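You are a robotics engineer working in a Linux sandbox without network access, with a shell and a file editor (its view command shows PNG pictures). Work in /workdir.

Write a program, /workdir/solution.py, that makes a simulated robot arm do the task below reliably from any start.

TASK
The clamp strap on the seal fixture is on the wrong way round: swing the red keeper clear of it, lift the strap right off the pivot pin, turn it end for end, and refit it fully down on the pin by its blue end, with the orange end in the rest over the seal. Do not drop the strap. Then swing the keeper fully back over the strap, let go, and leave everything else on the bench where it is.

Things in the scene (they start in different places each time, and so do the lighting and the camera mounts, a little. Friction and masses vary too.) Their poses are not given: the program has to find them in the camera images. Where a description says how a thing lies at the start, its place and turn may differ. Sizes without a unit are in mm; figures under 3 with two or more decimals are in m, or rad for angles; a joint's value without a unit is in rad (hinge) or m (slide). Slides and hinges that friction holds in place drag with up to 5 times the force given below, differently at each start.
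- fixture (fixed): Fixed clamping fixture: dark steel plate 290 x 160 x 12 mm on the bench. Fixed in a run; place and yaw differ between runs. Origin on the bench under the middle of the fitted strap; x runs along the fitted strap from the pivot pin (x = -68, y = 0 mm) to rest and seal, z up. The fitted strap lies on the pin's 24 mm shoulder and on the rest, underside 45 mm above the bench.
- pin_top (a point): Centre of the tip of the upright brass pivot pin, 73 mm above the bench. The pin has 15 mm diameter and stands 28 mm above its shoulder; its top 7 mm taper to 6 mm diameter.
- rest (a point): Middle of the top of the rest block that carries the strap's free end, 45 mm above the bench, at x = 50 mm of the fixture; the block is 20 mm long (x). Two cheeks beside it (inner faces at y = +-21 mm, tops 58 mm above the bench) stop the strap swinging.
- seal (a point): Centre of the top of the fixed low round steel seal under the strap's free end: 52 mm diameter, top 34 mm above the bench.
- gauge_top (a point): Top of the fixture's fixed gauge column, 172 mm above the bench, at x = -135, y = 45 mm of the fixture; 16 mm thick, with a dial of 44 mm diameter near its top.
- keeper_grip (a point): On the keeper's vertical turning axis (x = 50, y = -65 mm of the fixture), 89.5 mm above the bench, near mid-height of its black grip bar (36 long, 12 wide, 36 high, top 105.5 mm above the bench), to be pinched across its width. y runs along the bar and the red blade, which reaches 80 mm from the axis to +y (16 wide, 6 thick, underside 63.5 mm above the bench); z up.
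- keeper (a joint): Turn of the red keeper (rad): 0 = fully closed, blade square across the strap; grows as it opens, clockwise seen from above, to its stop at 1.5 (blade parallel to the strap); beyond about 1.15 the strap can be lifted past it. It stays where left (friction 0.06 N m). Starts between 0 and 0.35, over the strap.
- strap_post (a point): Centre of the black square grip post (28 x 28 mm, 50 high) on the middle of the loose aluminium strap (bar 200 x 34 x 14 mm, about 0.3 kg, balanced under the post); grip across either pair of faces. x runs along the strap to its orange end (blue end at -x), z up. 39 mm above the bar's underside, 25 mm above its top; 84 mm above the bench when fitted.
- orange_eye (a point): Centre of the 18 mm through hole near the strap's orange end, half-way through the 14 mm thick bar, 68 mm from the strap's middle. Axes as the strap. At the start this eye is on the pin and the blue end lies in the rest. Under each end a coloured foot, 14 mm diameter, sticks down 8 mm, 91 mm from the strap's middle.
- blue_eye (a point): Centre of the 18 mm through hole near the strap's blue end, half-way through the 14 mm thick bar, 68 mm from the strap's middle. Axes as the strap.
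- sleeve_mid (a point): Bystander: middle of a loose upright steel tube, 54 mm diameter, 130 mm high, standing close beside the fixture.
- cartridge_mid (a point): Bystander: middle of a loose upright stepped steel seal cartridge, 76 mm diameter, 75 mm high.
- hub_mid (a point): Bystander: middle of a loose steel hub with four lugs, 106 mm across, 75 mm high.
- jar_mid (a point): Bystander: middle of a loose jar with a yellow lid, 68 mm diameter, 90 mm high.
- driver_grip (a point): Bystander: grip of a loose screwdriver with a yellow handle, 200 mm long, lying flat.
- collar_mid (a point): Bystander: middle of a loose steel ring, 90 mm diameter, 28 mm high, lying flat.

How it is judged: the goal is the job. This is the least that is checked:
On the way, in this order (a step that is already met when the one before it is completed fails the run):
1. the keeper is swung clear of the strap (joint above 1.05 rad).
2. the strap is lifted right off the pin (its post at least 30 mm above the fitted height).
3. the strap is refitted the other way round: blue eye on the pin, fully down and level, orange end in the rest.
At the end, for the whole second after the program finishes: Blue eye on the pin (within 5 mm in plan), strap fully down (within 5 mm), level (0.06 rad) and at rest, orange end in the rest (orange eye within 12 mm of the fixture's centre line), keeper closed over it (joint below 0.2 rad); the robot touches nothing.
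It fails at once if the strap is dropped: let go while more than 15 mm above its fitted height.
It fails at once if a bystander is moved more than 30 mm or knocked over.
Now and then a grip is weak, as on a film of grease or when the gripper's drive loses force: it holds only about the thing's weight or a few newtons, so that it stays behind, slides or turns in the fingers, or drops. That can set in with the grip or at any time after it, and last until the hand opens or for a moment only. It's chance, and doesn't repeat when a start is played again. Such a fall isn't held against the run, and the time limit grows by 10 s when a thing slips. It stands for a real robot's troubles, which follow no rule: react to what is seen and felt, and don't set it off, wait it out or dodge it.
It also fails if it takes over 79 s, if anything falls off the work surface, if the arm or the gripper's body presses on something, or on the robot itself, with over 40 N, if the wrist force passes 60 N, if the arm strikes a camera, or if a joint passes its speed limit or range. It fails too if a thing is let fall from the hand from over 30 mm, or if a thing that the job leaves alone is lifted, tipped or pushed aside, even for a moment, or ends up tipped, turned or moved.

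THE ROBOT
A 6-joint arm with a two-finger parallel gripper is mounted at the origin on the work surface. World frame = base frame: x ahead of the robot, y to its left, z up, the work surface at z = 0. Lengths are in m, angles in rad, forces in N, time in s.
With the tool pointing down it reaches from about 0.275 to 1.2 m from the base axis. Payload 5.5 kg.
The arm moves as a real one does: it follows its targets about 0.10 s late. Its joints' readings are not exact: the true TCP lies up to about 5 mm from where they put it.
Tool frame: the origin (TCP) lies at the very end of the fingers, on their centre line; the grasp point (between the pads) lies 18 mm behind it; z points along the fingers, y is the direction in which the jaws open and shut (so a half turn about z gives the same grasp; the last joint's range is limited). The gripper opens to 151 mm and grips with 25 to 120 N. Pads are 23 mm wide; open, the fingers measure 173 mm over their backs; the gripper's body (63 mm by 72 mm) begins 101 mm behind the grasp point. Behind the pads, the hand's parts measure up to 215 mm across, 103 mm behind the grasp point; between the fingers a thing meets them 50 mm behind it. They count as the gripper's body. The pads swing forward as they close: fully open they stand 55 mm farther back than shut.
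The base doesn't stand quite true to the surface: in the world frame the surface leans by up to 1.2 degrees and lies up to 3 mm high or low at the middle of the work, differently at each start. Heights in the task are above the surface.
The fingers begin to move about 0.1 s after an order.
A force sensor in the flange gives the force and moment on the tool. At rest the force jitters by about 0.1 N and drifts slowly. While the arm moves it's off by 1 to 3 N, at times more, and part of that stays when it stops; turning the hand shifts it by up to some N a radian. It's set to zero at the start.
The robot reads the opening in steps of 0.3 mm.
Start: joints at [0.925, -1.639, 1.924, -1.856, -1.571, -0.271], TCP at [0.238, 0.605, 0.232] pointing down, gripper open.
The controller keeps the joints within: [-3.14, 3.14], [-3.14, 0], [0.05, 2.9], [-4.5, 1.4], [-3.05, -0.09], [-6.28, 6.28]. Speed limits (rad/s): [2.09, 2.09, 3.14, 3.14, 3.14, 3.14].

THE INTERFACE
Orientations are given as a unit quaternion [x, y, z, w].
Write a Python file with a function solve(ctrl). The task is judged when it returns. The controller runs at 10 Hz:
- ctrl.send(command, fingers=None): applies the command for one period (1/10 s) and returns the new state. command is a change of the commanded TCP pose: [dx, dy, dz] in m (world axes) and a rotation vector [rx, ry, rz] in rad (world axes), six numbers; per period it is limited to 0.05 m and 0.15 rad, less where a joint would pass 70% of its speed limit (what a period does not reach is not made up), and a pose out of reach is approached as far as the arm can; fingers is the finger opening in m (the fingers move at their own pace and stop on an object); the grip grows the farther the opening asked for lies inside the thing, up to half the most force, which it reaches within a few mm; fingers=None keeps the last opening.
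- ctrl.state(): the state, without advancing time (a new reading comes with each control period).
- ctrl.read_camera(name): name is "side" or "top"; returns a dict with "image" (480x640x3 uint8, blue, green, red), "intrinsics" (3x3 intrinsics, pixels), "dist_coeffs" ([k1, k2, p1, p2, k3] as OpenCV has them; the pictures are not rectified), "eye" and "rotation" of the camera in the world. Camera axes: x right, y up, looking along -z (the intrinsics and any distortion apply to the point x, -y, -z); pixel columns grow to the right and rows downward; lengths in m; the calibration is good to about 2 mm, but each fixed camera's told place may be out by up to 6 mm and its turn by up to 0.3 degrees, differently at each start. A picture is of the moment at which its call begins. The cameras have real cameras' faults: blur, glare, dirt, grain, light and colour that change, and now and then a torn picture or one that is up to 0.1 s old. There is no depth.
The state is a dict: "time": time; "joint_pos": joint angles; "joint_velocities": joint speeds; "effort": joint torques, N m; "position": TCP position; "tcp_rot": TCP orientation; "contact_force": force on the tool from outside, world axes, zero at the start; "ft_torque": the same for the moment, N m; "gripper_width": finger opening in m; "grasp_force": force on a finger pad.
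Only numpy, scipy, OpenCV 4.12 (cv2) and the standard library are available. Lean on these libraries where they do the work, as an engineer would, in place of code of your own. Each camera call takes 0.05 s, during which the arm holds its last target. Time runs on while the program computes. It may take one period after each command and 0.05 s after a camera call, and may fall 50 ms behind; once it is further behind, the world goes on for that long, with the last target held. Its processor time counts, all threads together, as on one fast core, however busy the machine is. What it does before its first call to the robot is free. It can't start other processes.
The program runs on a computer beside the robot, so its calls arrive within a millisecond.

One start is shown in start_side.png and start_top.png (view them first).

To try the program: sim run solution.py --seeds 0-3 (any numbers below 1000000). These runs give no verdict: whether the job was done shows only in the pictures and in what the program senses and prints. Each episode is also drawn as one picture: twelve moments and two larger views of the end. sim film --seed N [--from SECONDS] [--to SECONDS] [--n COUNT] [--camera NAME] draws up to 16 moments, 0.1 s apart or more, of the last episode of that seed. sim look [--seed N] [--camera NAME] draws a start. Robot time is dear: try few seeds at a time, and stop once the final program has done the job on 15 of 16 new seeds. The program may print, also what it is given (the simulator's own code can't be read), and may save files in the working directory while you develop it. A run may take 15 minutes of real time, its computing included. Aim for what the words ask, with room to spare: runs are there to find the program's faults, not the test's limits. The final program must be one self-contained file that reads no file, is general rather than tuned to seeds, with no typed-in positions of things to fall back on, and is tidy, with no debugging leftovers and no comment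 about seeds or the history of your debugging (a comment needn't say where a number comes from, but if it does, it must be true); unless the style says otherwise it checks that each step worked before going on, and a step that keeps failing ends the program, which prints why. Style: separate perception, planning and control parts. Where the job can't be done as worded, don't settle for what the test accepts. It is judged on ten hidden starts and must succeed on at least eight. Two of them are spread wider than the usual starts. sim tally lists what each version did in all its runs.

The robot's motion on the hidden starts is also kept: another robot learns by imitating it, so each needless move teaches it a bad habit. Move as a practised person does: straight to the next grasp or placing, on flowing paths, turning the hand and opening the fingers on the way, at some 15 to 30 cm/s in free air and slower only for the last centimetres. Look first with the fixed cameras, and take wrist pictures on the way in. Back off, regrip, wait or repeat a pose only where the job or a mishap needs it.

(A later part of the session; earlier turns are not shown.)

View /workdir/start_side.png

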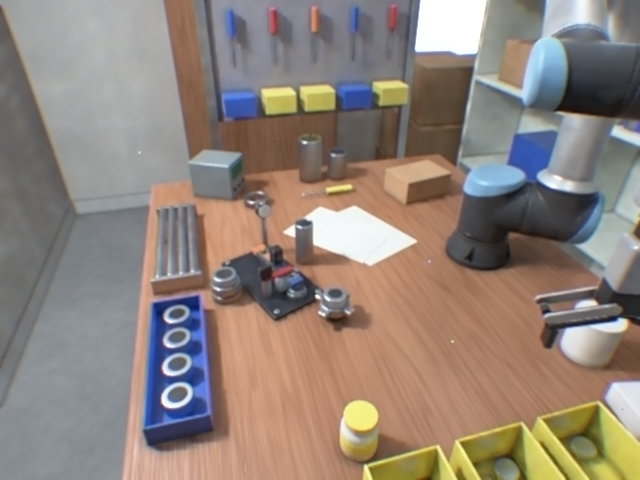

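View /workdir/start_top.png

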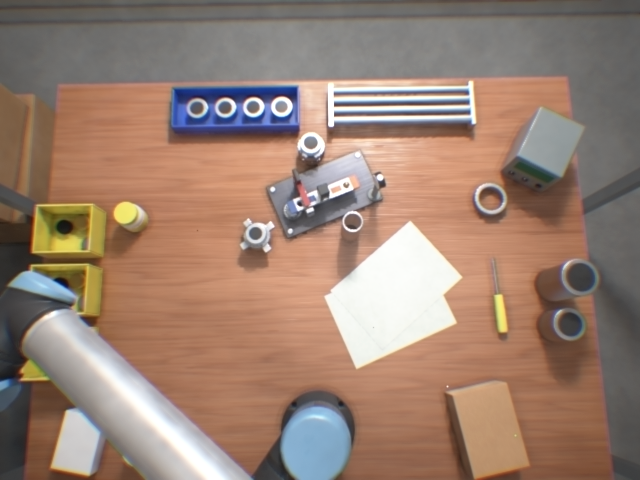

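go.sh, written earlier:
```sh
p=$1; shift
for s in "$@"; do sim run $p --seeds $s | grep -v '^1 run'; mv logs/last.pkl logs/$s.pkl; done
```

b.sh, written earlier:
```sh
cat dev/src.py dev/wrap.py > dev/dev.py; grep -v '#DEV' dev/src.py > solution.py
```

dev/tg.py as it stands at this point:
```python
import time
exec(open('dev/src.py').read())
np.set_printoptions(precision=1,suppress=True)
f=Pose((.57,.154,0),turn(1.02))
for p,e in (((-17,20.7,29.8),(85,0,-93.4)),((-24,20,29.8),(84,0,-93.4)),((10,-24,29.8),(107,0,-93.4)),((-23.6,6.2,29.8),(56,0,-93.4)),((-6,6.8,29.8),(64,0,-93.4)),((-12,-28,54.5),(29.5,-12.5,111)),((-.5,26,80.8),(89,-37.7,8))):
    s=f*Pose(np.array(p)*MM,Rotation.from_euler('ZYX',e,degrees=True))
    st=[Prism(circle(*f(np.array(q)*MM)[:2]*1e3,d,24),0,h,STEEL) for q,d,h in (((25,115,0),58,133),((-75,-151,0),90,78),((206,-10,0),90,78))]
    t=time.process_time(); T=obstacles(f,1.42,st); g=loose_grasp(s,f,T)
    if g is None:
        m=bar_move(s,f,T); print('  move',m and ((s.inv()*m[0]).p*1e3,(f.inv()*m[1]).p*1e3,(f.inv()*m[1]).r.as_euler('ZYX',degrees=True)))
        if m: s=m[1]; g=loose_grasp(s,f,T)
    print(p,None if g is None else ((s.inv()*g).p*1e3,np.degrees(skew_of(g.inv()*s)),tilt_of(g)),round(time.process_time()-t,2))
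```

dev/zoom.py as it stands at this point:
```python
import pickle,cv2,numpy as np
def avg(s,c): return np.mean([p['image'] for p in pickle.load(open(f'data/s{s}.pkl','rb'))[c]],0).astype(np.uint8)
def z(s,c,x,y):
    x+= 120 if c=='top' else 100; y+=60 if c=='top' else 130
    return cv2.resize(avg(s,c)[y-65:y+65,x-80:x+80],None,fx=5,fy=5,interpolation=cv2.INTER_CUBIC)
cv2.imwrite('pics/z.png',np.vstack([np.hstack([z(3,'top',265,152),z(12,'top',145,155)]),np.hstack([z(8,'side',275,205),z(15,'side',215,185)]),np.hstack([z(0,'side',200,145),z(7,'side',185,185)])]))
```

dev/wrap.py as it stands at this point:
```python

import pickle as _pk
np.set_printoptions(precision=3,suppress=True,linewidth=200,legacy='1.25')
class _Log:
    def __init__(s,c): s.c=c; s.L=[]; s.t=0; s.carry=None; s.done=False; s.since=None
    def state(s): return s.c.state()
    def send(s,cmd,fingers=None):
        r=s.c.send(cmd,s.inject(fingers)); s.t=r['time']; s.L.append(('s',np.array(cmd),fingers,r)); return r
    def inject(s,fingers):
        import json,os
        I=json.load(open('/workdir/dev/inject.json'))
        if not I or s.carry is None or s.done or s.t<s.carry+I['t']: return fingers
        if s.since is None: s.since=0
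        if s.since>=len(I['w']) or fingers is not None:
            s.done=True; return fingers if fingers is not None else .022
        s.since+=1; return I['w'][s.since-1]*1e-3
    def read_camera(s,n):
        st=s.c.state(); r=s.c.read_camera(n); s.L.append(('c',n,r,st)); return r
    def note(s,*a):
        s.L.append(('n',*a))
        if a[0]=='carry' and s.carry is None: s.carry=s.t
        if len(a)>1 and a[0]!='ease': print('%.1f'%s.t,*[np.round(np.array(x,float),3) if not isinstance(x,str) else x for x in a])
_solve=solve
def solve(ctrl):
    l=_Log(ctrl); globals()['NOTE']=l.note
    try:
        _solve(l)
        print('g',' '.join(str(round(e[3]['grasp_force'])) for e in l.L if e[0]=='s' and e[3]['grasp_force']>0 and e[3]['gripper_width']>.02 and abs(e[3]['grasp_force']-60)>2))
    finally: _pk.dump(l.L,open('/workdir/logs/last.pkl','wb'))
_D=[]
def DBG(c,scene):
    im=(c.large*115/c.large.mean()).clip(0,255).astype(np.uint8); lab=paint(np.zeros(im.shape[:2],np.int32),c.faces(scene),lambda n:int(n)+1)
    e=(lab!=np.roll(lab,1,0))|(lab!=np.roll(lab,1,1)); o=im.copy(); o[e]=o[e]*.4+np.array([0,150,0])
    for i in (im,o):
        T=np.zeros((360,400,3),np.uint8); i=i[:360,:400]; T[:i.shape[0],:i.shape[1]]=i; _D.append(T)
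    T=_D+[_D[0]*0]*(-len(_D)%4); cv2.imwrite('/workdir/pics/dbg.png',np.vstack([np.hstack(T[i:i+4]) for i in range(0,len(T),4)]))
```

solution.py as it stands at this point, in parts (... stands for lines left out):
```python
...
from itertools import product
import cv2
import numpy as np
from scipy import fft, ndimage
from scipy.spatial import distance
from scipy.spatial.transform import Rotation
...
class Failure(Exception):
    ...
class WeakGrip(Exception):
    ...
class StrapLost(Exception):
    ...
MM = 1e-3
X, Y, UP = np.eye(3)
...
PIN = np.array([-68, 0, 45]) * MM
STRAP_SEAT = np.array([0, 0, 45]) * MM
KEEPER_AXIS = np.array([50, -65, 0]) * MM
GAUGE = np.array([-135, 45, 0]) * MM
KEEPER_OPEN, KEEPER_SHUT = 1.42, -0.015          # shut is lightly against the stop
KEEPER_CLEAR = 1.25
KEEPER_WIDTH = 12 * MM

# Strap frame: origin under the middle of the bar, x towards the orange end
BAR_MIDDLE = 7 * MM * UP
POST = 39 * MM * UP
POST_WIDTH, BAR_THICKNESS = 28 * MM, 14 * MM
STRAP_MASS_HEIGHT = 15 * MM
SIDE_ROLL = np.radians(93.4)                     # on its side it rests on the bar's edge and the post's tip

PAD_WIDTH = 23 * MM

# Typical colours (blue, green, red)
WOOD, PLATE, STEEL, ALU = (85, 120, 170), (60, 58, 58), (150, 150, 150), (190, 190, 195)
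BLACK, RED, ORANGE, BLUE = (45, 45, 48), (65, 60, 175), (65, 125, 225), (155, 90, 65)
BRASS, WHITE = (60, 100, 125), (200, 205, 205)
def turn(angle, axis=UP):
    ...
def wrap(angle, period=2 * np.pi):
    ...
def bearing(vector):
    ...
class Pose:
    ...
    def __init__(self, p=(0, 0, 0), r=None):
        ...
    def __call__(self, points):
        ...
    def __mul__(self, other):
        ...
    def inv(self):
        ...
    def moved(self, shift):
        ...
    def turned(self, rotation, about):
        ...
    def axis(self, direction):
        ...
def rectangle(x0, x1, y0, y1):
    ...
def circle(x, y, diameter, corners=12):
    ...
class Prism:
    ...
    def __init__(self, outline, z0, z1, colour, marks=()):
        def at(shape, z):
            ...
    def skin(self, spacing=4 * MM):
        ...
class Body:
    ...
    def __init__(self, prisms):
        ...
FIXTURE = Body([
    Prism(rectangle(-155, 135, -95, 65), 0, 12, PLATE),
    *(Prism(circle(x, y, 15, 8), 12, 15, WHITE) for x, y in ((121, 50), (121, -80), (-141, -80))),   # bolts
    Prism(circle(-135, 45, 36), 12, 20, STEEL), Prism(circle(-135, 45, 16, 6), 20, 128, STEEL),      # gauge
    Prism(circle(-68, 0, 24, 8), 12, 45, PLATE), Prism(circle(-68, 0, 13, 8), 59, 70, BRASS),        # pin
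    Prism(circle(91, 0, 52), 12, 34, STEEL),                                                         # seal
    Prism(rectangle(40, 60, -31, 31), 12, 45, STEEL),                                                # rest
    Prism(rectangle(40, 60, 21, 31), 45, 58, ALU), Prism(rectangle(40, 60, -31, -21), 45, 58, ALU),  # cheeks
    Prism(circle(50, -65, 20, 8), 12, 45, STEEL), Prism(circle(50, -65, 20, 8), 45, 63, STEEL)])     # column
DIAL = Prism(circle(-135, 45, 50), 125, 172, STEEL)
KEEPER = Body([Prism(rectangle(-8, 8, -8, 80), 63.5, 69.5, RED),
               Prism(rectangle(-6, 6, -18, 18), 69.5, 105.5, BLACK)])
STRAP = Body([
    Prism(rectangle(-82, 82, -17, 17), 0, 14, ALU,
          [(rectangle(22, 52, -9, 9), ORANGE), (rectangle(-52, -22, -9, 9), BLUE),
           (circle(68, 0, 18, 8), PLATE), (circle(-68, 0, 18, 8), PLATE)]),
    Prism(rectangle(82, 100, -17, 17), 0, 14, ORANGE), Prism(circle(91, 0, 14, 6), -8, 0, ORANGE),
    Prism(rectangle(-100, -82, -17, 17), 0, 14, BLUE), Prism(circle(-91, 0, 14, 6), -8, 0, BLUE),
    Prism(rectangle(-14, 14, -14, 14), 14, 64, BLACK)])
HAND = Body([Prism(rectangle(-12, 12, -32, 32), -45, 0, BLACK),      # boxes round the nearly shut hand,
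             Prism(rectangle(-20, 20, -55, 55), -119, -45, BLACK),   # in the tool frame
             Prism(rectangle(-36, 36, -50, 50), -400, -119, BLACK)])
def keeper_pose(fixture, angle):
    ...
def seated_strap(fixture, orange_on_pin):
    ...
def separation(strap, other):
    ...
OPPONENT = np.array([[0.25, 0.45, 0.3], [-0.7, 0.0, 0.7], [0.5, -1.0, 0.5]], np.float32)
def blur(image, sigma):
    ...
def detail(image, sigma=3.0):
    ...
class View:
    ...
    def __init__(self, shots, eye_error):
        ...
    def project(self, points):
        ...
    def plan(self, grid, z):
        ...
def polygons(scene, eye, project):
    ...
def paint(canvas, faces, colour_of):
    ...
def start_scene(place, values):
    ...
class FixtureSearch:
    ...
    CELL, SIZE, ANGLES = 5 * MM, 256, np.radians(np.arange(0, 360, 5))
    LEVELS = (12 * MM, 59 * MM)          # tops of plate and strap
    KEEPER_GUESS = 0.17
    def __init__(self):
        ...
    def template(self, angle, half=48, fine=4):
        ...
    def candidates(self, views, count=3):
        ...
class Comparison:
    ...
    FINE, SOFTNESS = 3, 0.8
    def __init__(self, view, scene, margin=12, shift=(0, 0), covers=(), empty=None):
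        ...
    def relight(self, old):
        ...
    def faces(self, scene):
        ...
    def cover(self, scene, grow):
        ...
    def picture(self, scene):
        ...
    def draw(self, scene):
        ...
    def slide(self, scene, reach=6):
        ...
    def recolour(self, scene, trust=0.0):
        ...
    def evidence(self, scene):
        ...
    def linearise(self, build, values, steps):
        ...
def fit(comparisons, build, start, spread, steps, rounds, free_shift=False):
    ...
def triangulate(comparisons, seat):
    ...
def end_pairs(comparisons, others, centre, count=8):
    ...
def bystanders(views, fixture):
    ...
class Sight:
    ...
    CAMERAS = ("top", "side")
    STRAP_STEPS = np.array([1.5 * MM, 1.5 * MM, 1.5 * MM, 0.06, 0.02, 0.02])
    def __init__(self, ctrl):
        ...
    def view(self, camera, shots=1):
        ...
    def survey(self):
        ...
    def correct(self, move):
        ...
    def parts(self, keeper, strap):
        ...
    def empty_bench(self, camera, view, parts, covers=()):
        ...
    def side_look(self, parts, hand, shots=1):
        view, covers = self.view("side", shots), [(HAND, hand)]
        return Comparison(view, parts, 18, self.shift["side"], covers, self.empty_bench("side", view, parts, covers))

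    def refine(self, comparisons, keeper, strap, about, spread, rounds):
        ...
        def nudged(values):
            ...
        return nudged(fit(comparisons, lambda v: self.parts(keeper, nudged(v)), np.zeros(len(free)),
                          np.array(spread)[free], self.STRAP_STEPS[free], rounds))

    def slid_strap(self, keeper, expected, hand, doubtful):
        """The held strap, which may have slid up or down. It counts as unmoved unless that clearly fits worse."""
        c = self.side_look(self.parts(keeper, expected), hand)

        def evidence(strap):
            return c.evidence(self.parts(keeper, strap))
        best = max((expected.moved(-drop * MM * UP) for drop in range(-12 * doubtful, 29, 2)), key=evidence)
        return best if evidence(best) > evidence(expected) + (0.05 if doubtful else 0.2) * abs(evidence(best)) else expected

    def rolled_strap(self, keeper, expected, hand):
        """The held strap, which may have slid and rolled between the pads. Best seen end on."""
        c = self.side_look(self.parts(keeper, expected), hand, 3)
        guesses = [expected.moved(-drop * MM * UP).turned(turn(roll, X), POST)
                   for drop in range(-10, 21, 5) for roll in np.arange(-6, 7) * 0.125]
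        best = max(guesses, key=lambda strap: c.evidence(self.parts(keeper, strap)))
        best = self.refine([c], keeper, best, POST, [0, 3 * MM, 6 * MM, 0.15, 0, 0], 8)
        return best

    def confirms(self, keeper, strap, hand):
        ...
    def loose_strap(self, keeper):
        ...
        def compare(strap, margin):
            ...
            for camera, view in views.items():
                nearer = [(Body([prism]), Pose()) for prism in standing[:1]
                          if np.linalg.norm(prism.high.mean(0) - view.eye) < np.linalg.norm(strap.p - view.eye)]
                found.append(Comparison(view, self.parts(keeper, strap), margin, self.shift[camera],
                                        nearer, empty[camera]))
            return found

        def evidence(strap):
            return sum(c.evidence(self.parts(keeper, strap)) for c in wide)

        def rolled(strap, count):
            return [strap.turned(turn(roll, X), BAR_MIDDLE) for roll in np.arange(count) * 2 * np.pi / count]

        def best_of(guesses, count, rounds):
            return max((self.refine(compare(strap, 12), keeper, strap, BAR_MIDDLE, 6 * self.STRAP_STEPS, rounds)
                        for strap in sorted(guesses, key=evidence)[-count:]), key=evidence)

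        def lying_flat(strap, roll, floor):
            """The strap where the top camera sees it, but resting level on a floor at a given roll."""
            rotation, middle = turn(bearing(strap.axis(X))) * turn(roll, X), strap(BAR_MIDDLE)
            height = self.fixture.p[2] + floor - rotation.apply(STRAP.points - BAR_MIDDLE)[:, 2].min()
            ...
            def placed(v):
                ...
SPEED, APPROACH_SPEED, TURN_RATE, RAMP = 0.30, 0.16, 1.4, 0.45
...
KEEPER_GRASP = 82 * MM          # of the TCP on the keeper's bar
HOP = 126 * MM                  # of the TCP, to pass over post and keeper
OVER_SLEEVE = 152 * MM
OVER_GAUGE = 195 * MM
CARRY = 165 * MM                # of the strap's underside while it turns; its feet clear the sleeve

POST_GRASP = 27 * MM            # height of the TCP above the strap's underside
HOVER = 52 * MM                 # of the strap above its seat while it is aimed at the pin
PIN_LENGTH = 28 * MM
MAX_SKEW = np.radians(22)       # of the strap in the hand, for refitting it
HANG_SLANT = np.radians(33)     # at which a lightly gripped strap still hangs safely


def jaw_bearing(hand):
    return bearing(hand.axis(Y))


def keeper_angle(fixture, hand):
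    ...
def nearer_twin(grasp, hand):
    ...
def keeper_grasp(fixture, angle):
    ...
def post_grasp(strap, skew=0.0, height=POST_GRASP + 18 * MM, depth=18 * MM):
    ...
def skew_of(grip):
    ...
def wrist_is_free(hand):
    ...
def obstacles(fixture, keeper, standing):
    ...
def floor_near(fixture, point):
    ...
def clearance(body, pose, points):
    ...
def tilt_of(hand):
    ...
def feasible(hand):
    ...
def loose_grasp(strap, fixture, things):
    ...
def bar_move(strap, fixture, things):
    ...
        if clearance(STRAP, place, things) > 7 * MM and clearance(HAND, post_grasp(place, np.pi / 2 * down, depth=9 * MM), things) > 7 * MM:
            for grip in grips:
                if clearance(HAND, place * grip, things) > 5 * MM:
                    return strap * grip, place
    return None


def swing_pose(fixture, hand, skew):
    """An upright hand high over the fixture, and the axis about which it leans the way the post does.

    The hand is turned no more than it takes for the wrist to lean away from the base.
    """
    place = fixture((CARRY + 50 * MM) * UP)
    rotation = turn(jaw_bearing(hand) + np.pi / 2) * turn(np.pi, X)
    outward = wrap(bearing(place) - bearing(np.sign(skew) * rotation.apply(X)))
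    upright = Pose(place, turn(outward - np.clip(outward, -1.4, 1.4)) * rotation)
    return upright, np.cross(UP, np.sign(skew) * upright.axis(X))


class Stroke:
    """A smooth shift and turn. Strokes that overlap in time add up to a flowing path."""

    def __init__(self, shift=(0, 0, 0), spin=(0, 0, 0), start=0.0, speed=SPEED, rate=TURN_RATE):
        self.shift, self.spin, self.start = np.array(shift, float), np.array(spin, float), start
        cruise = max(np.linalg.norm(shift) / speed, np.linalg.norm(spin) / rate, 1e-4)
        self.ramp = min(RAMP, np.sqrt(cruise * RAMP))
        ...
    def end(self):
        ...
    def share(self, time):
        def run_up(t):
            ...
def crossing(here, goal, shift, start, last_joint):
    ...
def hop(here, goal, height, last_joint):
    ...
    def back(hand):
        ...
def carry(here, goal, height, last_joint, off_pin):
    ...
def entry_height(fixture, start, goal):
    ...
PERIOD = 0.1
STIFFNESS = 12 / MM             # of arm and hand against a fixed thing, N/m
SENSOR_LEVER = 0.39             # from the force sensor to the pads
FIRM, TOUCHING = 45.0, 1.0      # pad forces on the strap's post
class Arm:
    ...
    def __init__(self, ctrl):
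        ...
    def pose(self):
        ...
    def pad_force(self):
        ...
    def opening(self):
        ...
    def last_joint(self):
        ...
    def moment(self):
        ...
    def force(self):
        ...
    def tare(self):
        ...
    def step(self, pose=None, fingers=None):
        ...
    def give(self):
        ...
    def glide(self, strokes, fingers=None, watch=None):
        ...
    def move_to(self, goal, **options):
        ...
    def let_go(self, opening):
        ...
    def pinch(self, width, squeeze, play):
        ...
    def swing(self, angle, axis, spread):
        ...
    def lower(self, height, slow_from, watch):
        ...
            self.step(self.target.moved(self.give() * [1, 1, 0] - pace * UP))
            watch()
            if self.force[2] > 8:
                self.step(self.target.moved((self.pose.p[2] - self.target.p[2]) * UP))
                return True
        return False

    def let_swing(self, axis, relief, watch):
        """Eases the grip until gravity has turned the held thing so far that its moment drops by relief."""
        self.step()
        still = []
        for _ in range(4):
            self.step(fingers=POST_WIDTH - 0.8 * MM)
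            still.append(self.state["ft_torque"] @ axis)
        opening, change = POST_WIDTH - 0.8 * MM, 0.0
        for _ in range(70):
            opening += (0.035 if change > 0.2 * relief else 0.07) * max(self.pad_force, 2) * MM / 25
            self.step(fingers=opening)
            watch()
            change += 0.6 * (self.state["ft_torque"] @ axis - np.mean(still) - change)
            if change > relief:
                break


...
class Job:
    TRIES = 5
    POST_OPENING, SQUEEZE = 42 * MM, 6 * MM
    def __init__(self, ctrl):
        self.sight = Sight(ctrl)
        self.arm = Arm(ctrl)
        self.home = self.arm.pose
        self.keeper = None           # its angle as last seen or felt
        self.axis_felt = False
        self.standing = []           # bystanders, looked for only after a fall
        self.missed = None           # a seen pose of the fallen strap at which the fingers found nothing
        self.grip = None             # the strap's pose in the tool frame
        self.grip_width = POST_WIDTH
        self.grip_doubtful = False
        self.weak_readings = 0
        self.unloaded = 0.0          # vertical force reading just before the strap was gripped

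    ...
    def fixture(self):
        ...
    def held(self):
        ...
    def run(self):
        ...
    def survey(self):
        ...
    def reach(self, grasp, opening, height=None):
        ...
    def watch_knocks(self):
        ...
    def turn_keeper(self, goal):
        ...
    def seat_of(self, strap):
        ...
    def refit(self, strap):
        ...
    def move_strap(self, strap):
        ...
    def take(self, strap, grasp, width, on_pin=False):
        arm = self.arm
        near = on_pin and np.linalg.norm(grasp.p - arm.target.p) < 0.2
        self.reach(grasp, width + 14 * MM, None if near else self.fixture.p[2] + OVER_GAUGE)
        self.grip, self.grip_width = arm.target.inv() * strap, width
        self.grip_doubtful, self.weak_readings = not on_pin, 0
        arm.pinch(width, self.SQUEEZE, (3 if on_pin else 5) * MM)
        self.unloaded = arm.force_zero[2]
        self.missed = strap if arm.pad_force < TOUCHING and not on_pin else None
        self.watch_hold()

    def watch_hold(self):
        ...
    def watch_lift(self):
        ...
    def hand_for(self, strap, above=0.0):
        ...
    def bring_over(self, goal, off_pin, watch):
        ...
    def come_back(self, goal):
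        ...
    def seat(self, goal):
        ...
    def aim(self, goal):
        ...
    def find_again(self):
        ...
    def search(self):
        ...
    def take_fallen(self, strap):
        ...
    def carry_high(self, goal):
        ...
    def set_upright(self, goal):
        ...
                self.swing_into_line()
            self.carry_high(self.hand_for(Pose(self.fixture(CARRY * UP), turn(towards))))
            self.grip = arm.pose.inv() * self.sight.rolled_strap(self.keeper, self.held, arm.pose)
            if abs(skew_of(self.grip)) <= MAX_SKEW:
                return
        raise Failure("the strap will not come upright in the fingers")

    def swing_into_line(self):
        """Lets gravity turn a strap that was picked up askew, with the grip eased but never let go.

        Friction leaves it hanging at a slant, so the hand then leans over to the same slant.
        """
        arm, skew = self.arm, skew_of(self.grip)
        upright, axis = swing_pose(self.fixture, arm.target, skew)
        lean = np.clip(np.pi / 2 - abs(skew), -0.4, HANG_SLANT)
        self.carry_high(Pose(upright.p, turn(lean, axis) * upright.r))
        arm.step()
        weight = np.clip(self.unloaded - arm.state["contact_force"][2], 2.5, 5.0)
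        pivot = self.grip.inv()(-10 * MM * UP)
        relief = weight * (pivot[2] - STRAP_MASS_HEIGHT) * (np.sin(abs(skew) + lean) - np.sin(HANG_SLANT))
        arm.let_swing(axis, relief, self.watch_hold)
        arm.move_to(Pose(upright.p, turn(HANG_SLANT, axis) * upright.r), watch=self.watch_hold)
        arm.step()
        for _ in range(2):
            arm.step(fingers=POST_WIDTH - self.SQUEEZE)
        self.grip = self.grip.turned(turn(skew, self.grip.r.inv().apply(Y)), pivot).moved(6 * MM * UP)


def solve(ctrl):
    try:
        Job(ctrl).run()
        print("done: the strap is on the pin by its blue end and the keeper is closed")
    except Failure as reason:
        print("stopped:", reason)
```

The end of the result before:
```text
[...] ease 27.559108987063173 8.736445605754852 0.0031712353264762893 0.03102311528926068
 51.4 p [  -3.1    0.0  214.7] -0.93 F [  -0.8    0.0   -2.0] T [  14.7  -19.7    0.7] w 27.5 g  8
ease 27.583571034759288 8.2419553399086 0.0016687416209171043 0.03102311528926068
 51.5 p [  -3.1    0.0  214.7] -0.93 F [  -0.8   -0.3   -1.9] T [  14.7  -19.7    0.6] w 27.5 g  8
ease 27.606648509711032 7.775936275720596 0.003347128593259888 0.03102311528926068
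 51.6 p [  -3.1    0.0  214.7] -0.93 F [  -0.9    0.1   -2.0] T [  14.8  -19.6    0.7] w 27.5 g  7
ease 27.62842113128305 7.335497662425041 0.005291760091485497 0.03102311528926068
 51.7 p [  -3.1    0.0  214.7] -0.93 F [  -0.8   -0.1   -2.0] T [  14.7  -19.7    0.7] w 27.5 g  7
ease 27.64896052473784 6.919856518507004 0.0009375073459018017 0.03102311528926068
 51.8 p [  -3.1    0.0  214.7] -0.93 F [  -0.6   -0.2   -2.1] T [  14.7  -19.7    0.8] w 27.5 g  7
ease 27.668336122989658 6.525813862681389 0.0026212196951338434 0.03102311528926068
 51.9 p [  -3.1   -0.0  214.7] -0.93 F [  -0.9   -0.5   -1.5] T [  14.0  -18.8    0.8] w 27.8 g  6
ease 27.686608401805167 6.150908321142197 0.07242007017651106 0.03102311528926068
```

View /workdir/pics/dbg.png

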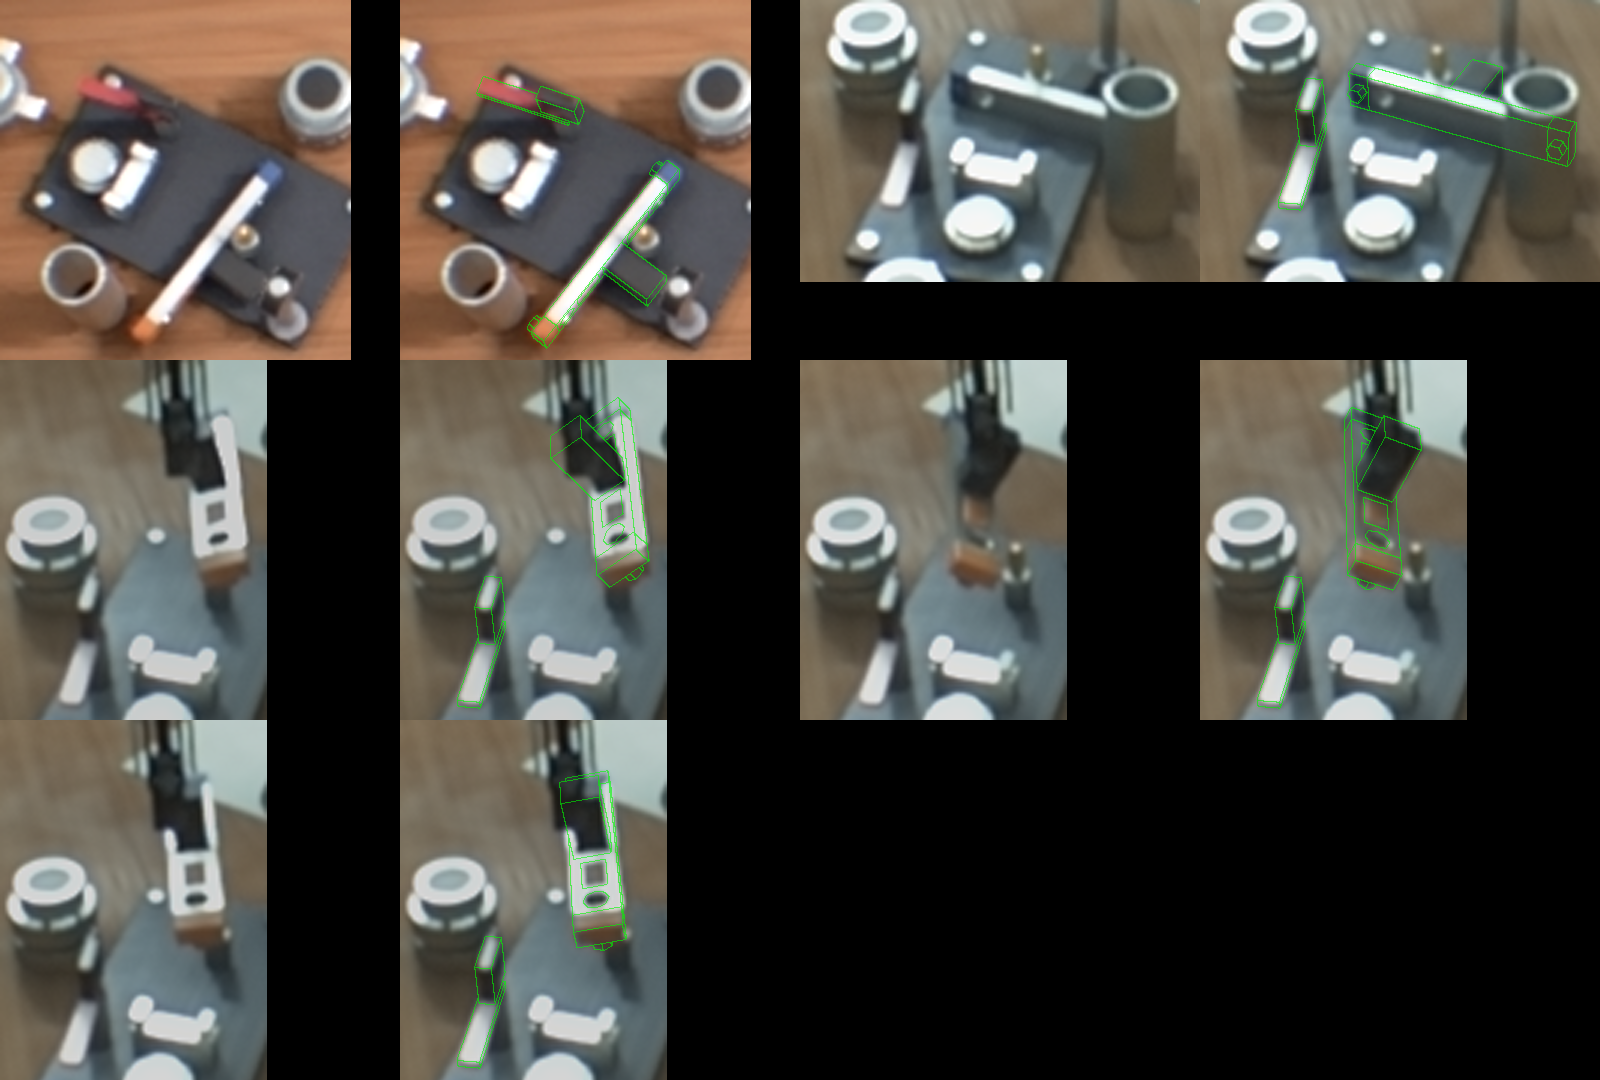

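```bash
cd /workdir; cp logs/12.pkl logs/r12.pkl; python3 - <<'E'
s=open('dev/src.py').read()
def rep(a,b):
    global s
    assert a in s,a
    s=s.replace(a,b)
a=s.index("    def let_swing("); b=s.index("# ------",a)
s=s[:a]+'''    def touch_in(self, distance):
        """Creeps along the fingers by a distance, and backs off a little if they touch something first."""
        along = self.target.axis(UP)
        self.step()
        self.tare()
        for _ in range(round(distance / MM)):
            self.step(self.target.moved(along * MM))
            if self.force @ along < -5:
                self.step(self.pose.moved(-4 * MM * along))
                break

    def let_swing(self, width, watch):
        """Eases the grip until gravity swings the held thing down, and waits for it to hang."""
        opening = width - 0.7 * MM
        for _ in range(3):
            self.step(fingers=opening)
        self.tare()
        while np.linalg.norm(self.moment) < 0.08 and self.pad_force > 3:
            opening += 0.003 * MM * self.pad_force
            self.step(fingers=opening)
            watch()
            NOTE('ease', opening*1e3, self.pad_force, self.moment) #DEV
        for _ in range(4):
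            self.step()


'''+s[b:]
a=s.index("    def swing_into_line("); b=s.index("def solve(ctrl)")
s=s[:a]+'''    def swing_into_line(self):
        """Lets gravity turn a strap that was picked up askew, with the grip eased but never let go."""
        arm, skew = self.arm, skew_of(self.grip)
        self.carry_high(swing_pose(self.fixture, arm.target, skew))
        arm.let_swing(POST_WIDTH, self.watch_hold)
        for _ in range(3):
            arm.step(fingers=POST_WIDTH - self.SQUEEZE)
        self.watch_hold()
        pivot = self.grip.inv()(-10 * MM * UP)
        self.grip = self.grip.turned(turn(skew, self.grip.r.inv().apply(Y)), pivot).moved(5 * MM * UP)


'''+s[b:]
a=s.index("def swing_pose("); b=s.index("class Stroke")
s=s[:a]+'''def swing_pose(fixture, hand, skew):
    """The hand high over the fixture, at the slant at which a lightly gripped strap comes to hang."""
    upright = turn(jaw_bearing(hand) + np.pi / 2) * turn(np.pi, X)
    slant = np.sign(skew) * np.clip(np.radians(105) - abs(skew), -HANG_SLANT, HANG_SLANT)
    return Pose(fixture((CARRY + 50 * MM) * UP), turn(slant, np.cross(UP, upright.apply(X))) * upright)


'''+s[b:]
rep("HANG_SLANT = np.radians(33)     # at which a lightly gripped strap still hangs safely","HANG_SLANT = np.radians(12)")
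rep("MAX_SKEW = np.radians(22) ","MAX_SKEW = np.radians(30) ")
rep("STRAP_MASS_HEIGHT = 15 * MM\n","")
rep("        self.unloaded = 0.0          # vertical force reading just before the strap was gripped\n","")
rep("        self.unloaded = arm.force_zero[2]\n","")
rep('''        self.reach(grasp, width + 14 * MM, None if near else self.fixture.p[2] + OVER_GAUGE)
        self.grip, self.grip_width''','''        creep = 0 if on_pin else 6 * MM
        self.reach(grasp * Pose(-creep * UP), width + 14 * MM, None if near else self.fixture.p[2] + OVER_GAUGE)
        if creep:
            arm.touch_in(creep)
        self.grip, self.grip_width''')
a=s.index("        guesses = [expected.moved(-drop * MM * UP).turned"); b=s.index("        NOTE('rolled'")
s=s[:a]+'''
        def evidence(strap):
            return c.evidence(self.parts(keeper, strap))
        guesses = [(expected * Pose([0, y * MM, z * MM])).turned(turn(roll, X), BAR_MIDDLE)
                   for y, z, roll in product(range(-30, 31, 5), range(-15, 21, 5), np.arange(-2, 3) * 0.3)]
        guesses = [strap for strap in guesses if abs((hand.inv() * strap)(50 * MM * UP)[0]) < 18 * MM]
        best = max((self.refine([c], keeper, strap, BAR_MIDDLE, [0, 6 * MM, 6 * MM, 0.3, 0, 0], 8)
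                    for strap in sorted(guesses, key=evidence)[-3:]), key=evidence)
'''+s[b:]
rep('''        return Comparison(view, parts, 18, self.shift["side"]''','''        return Comparison(view, parts, 22, self.shift["side"]''')
open('dev/src.py','w').write(s)
E
bash dev/b.sh; bash dev/go.sh dev/dev.py 12; cp pics/dbg.png pics/a.png; echo '{"t":2.5,"w":[28.5,28.5,28.5]}' > dev/inject.json;  bash dev/go.sh dev/dev.py 24; python3 -c "
import cv2,numpy as np; cv2.imwrite('pics/z.png',np.vstack([cv2.imread('pics/a.png'),cv2.imread('pics/dbg.png')]))"
```

View /workdir/pics/z.png

```text
seed 12: ran (56.28 s, 3.48 s of it while the program computed)
  peaks (forces smoothed over 0.04 s; joint_speed as a share of its limit): {'wrist_N': 22.83, 'joint_speed': 0.55}
  printed:
    0.0 fix [0.57  0.154 0.001] 1.023 0.322
    6.4 axis [-1.451 -2.625  0.   ] 1.418
    8.7 pinch strap [ 0.  0. 27.] 0.0
    the strap has slipped out of the fingers
    14.0 loose [-17.381  16.863  18.602] [  81.455    0.495 -106.894] 2314.352 1984.711
    14.0 sides [1869.758 2657.572] [-35.211  21.314  29.8  ]
    14.0 keeper seen 1.4
    20.1 pinch strap [32.     4.995  7.   ] 173.071
    20.9 place [  0.  -40.   29.8] [124.101   0.    -93.4  ]
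    25.5 put [ 0.875 -0.056  2.016]
    29.9 pinch strap [ 0.  9. 45.] 90.0
    37.5 rolled [ -0.    -16.94    7.568] [-0.501  0.     0.   ] 558.22 88.215
    37.5 skew 28.715 [-15.94   -0.     32.432]
    40.4 slid [0. 0. 0.] 719.405 719.405 1.0
    41.7 down 1.0 17.723
    41.7 confirm 171.676 [417.108 746.561 533.28  275.352 479.356] 90.14 936.0
    the strap has not gone down on the pin: aiming again
    44.2 rolled [ 0.    -1.862 -0.502] [-0.013  0.     0.   ] 611.461 487.269
    44.2 skew 29.482 [-17.814  -0.     31.978]
    46.5 slid [0. 0. 0.] 693.818 693.818 1.0
    49.3 down 1.0 -1.075
    54.1 axis [0.004 0.07  0.   ] -0.013
    54.9 confirm 939.255 [616.725 207.583  28.069 696.586 288.64 ] 50.296 1170.0
    done: the strap is on the pin by its blue end and the keeper is closed
    g 27 5 16 16 16 15 14 13 13 12 11 11 10 10 9 8 8 5 6 6 5 5 4 62 62 62 62 62 62 62 62 62 62 62 62 62 62 62 62 62 62 62 62 62 62 62 62 62 62 62 62 62 62 62 62 62 62 62 62 62 62 62 62 62 62 62 62 62 62 62 62 62 63 62 62 62 62 62 62 62 62 62 62 62 62 62 62 62 62 62 62 62 62 62 62 62 62 62 62 62 62 62 62 62 62 62 62 62 62 62 62 62 62 62 62 62 62 62 62 62 62 62 62 62 62 62 62 62 62 62 62 62 62 62 62 64 64 63
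seed 12 drawn, picture: /workdir/pics/film_42_12.png
seed 24: ran (49.46 s, 2.21 s of it while the program computed)
  peaks (forces smoothed over 0.04 s; joint_speed as a share of its limit): {'wrist_N': 15.62, 'joint_speed': 0.5}
  printed:
    0.0 fix [ 0.468 -0.098  0.001] 1.585 0.263
    6.9 axis [ 2.336 -7.292  0.   ] 1.415
    9.2 pinch strap [ 0.  0. 27.] -0.0
    the strap has slipped out of the fingers
    16.0 loose [-15.149  10.118  31.026] [-136.458   -0.039   95.777] 2992.03 2351.092
    16.0 sides [2988.782 2570.71 ] [-15.759  10.352  29.8  ]
    16.0 keeper seen 1.4
    22.4 pinch strap [-32.    -4.99   7.  ] 90.0
    23.2 place [ -0.  -50.   29.8] [-65.007   0.     93.4  ]
    27.6 put [ 0.319 -0.241  7.894]
    32.0 pinch strap [ 0. -9. 45.] 90.0
    38.5 rolled [-0.    -8.898 17.484] [ 0.072 -0.     0.   ] 554.53 319.354
    38.5 skew 4.134 [ 9.898  0.    22.516]
    40.4 slid [ -0.013  -0.017 -14.   ] 724.353 515.879 1.0
    42.7 down 1.0 0.766
    47.3 axis [0.119 0.053 0.   ] -0.013
    48.1 confirm 381.772 [247.344  94.854  -6.852 261.953 146.402] 166.147 677.0
    done: the strap is on the pin by its blue end and the keeper is closed
    g 2 0 28 0 0 6 16 16 16 15 14 13 10 10 9 8 8 7 7 7 7 7 7 62 63 64 64 63
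seed 24 drawn, picture: /workdir/pics/film_43_24.png
```

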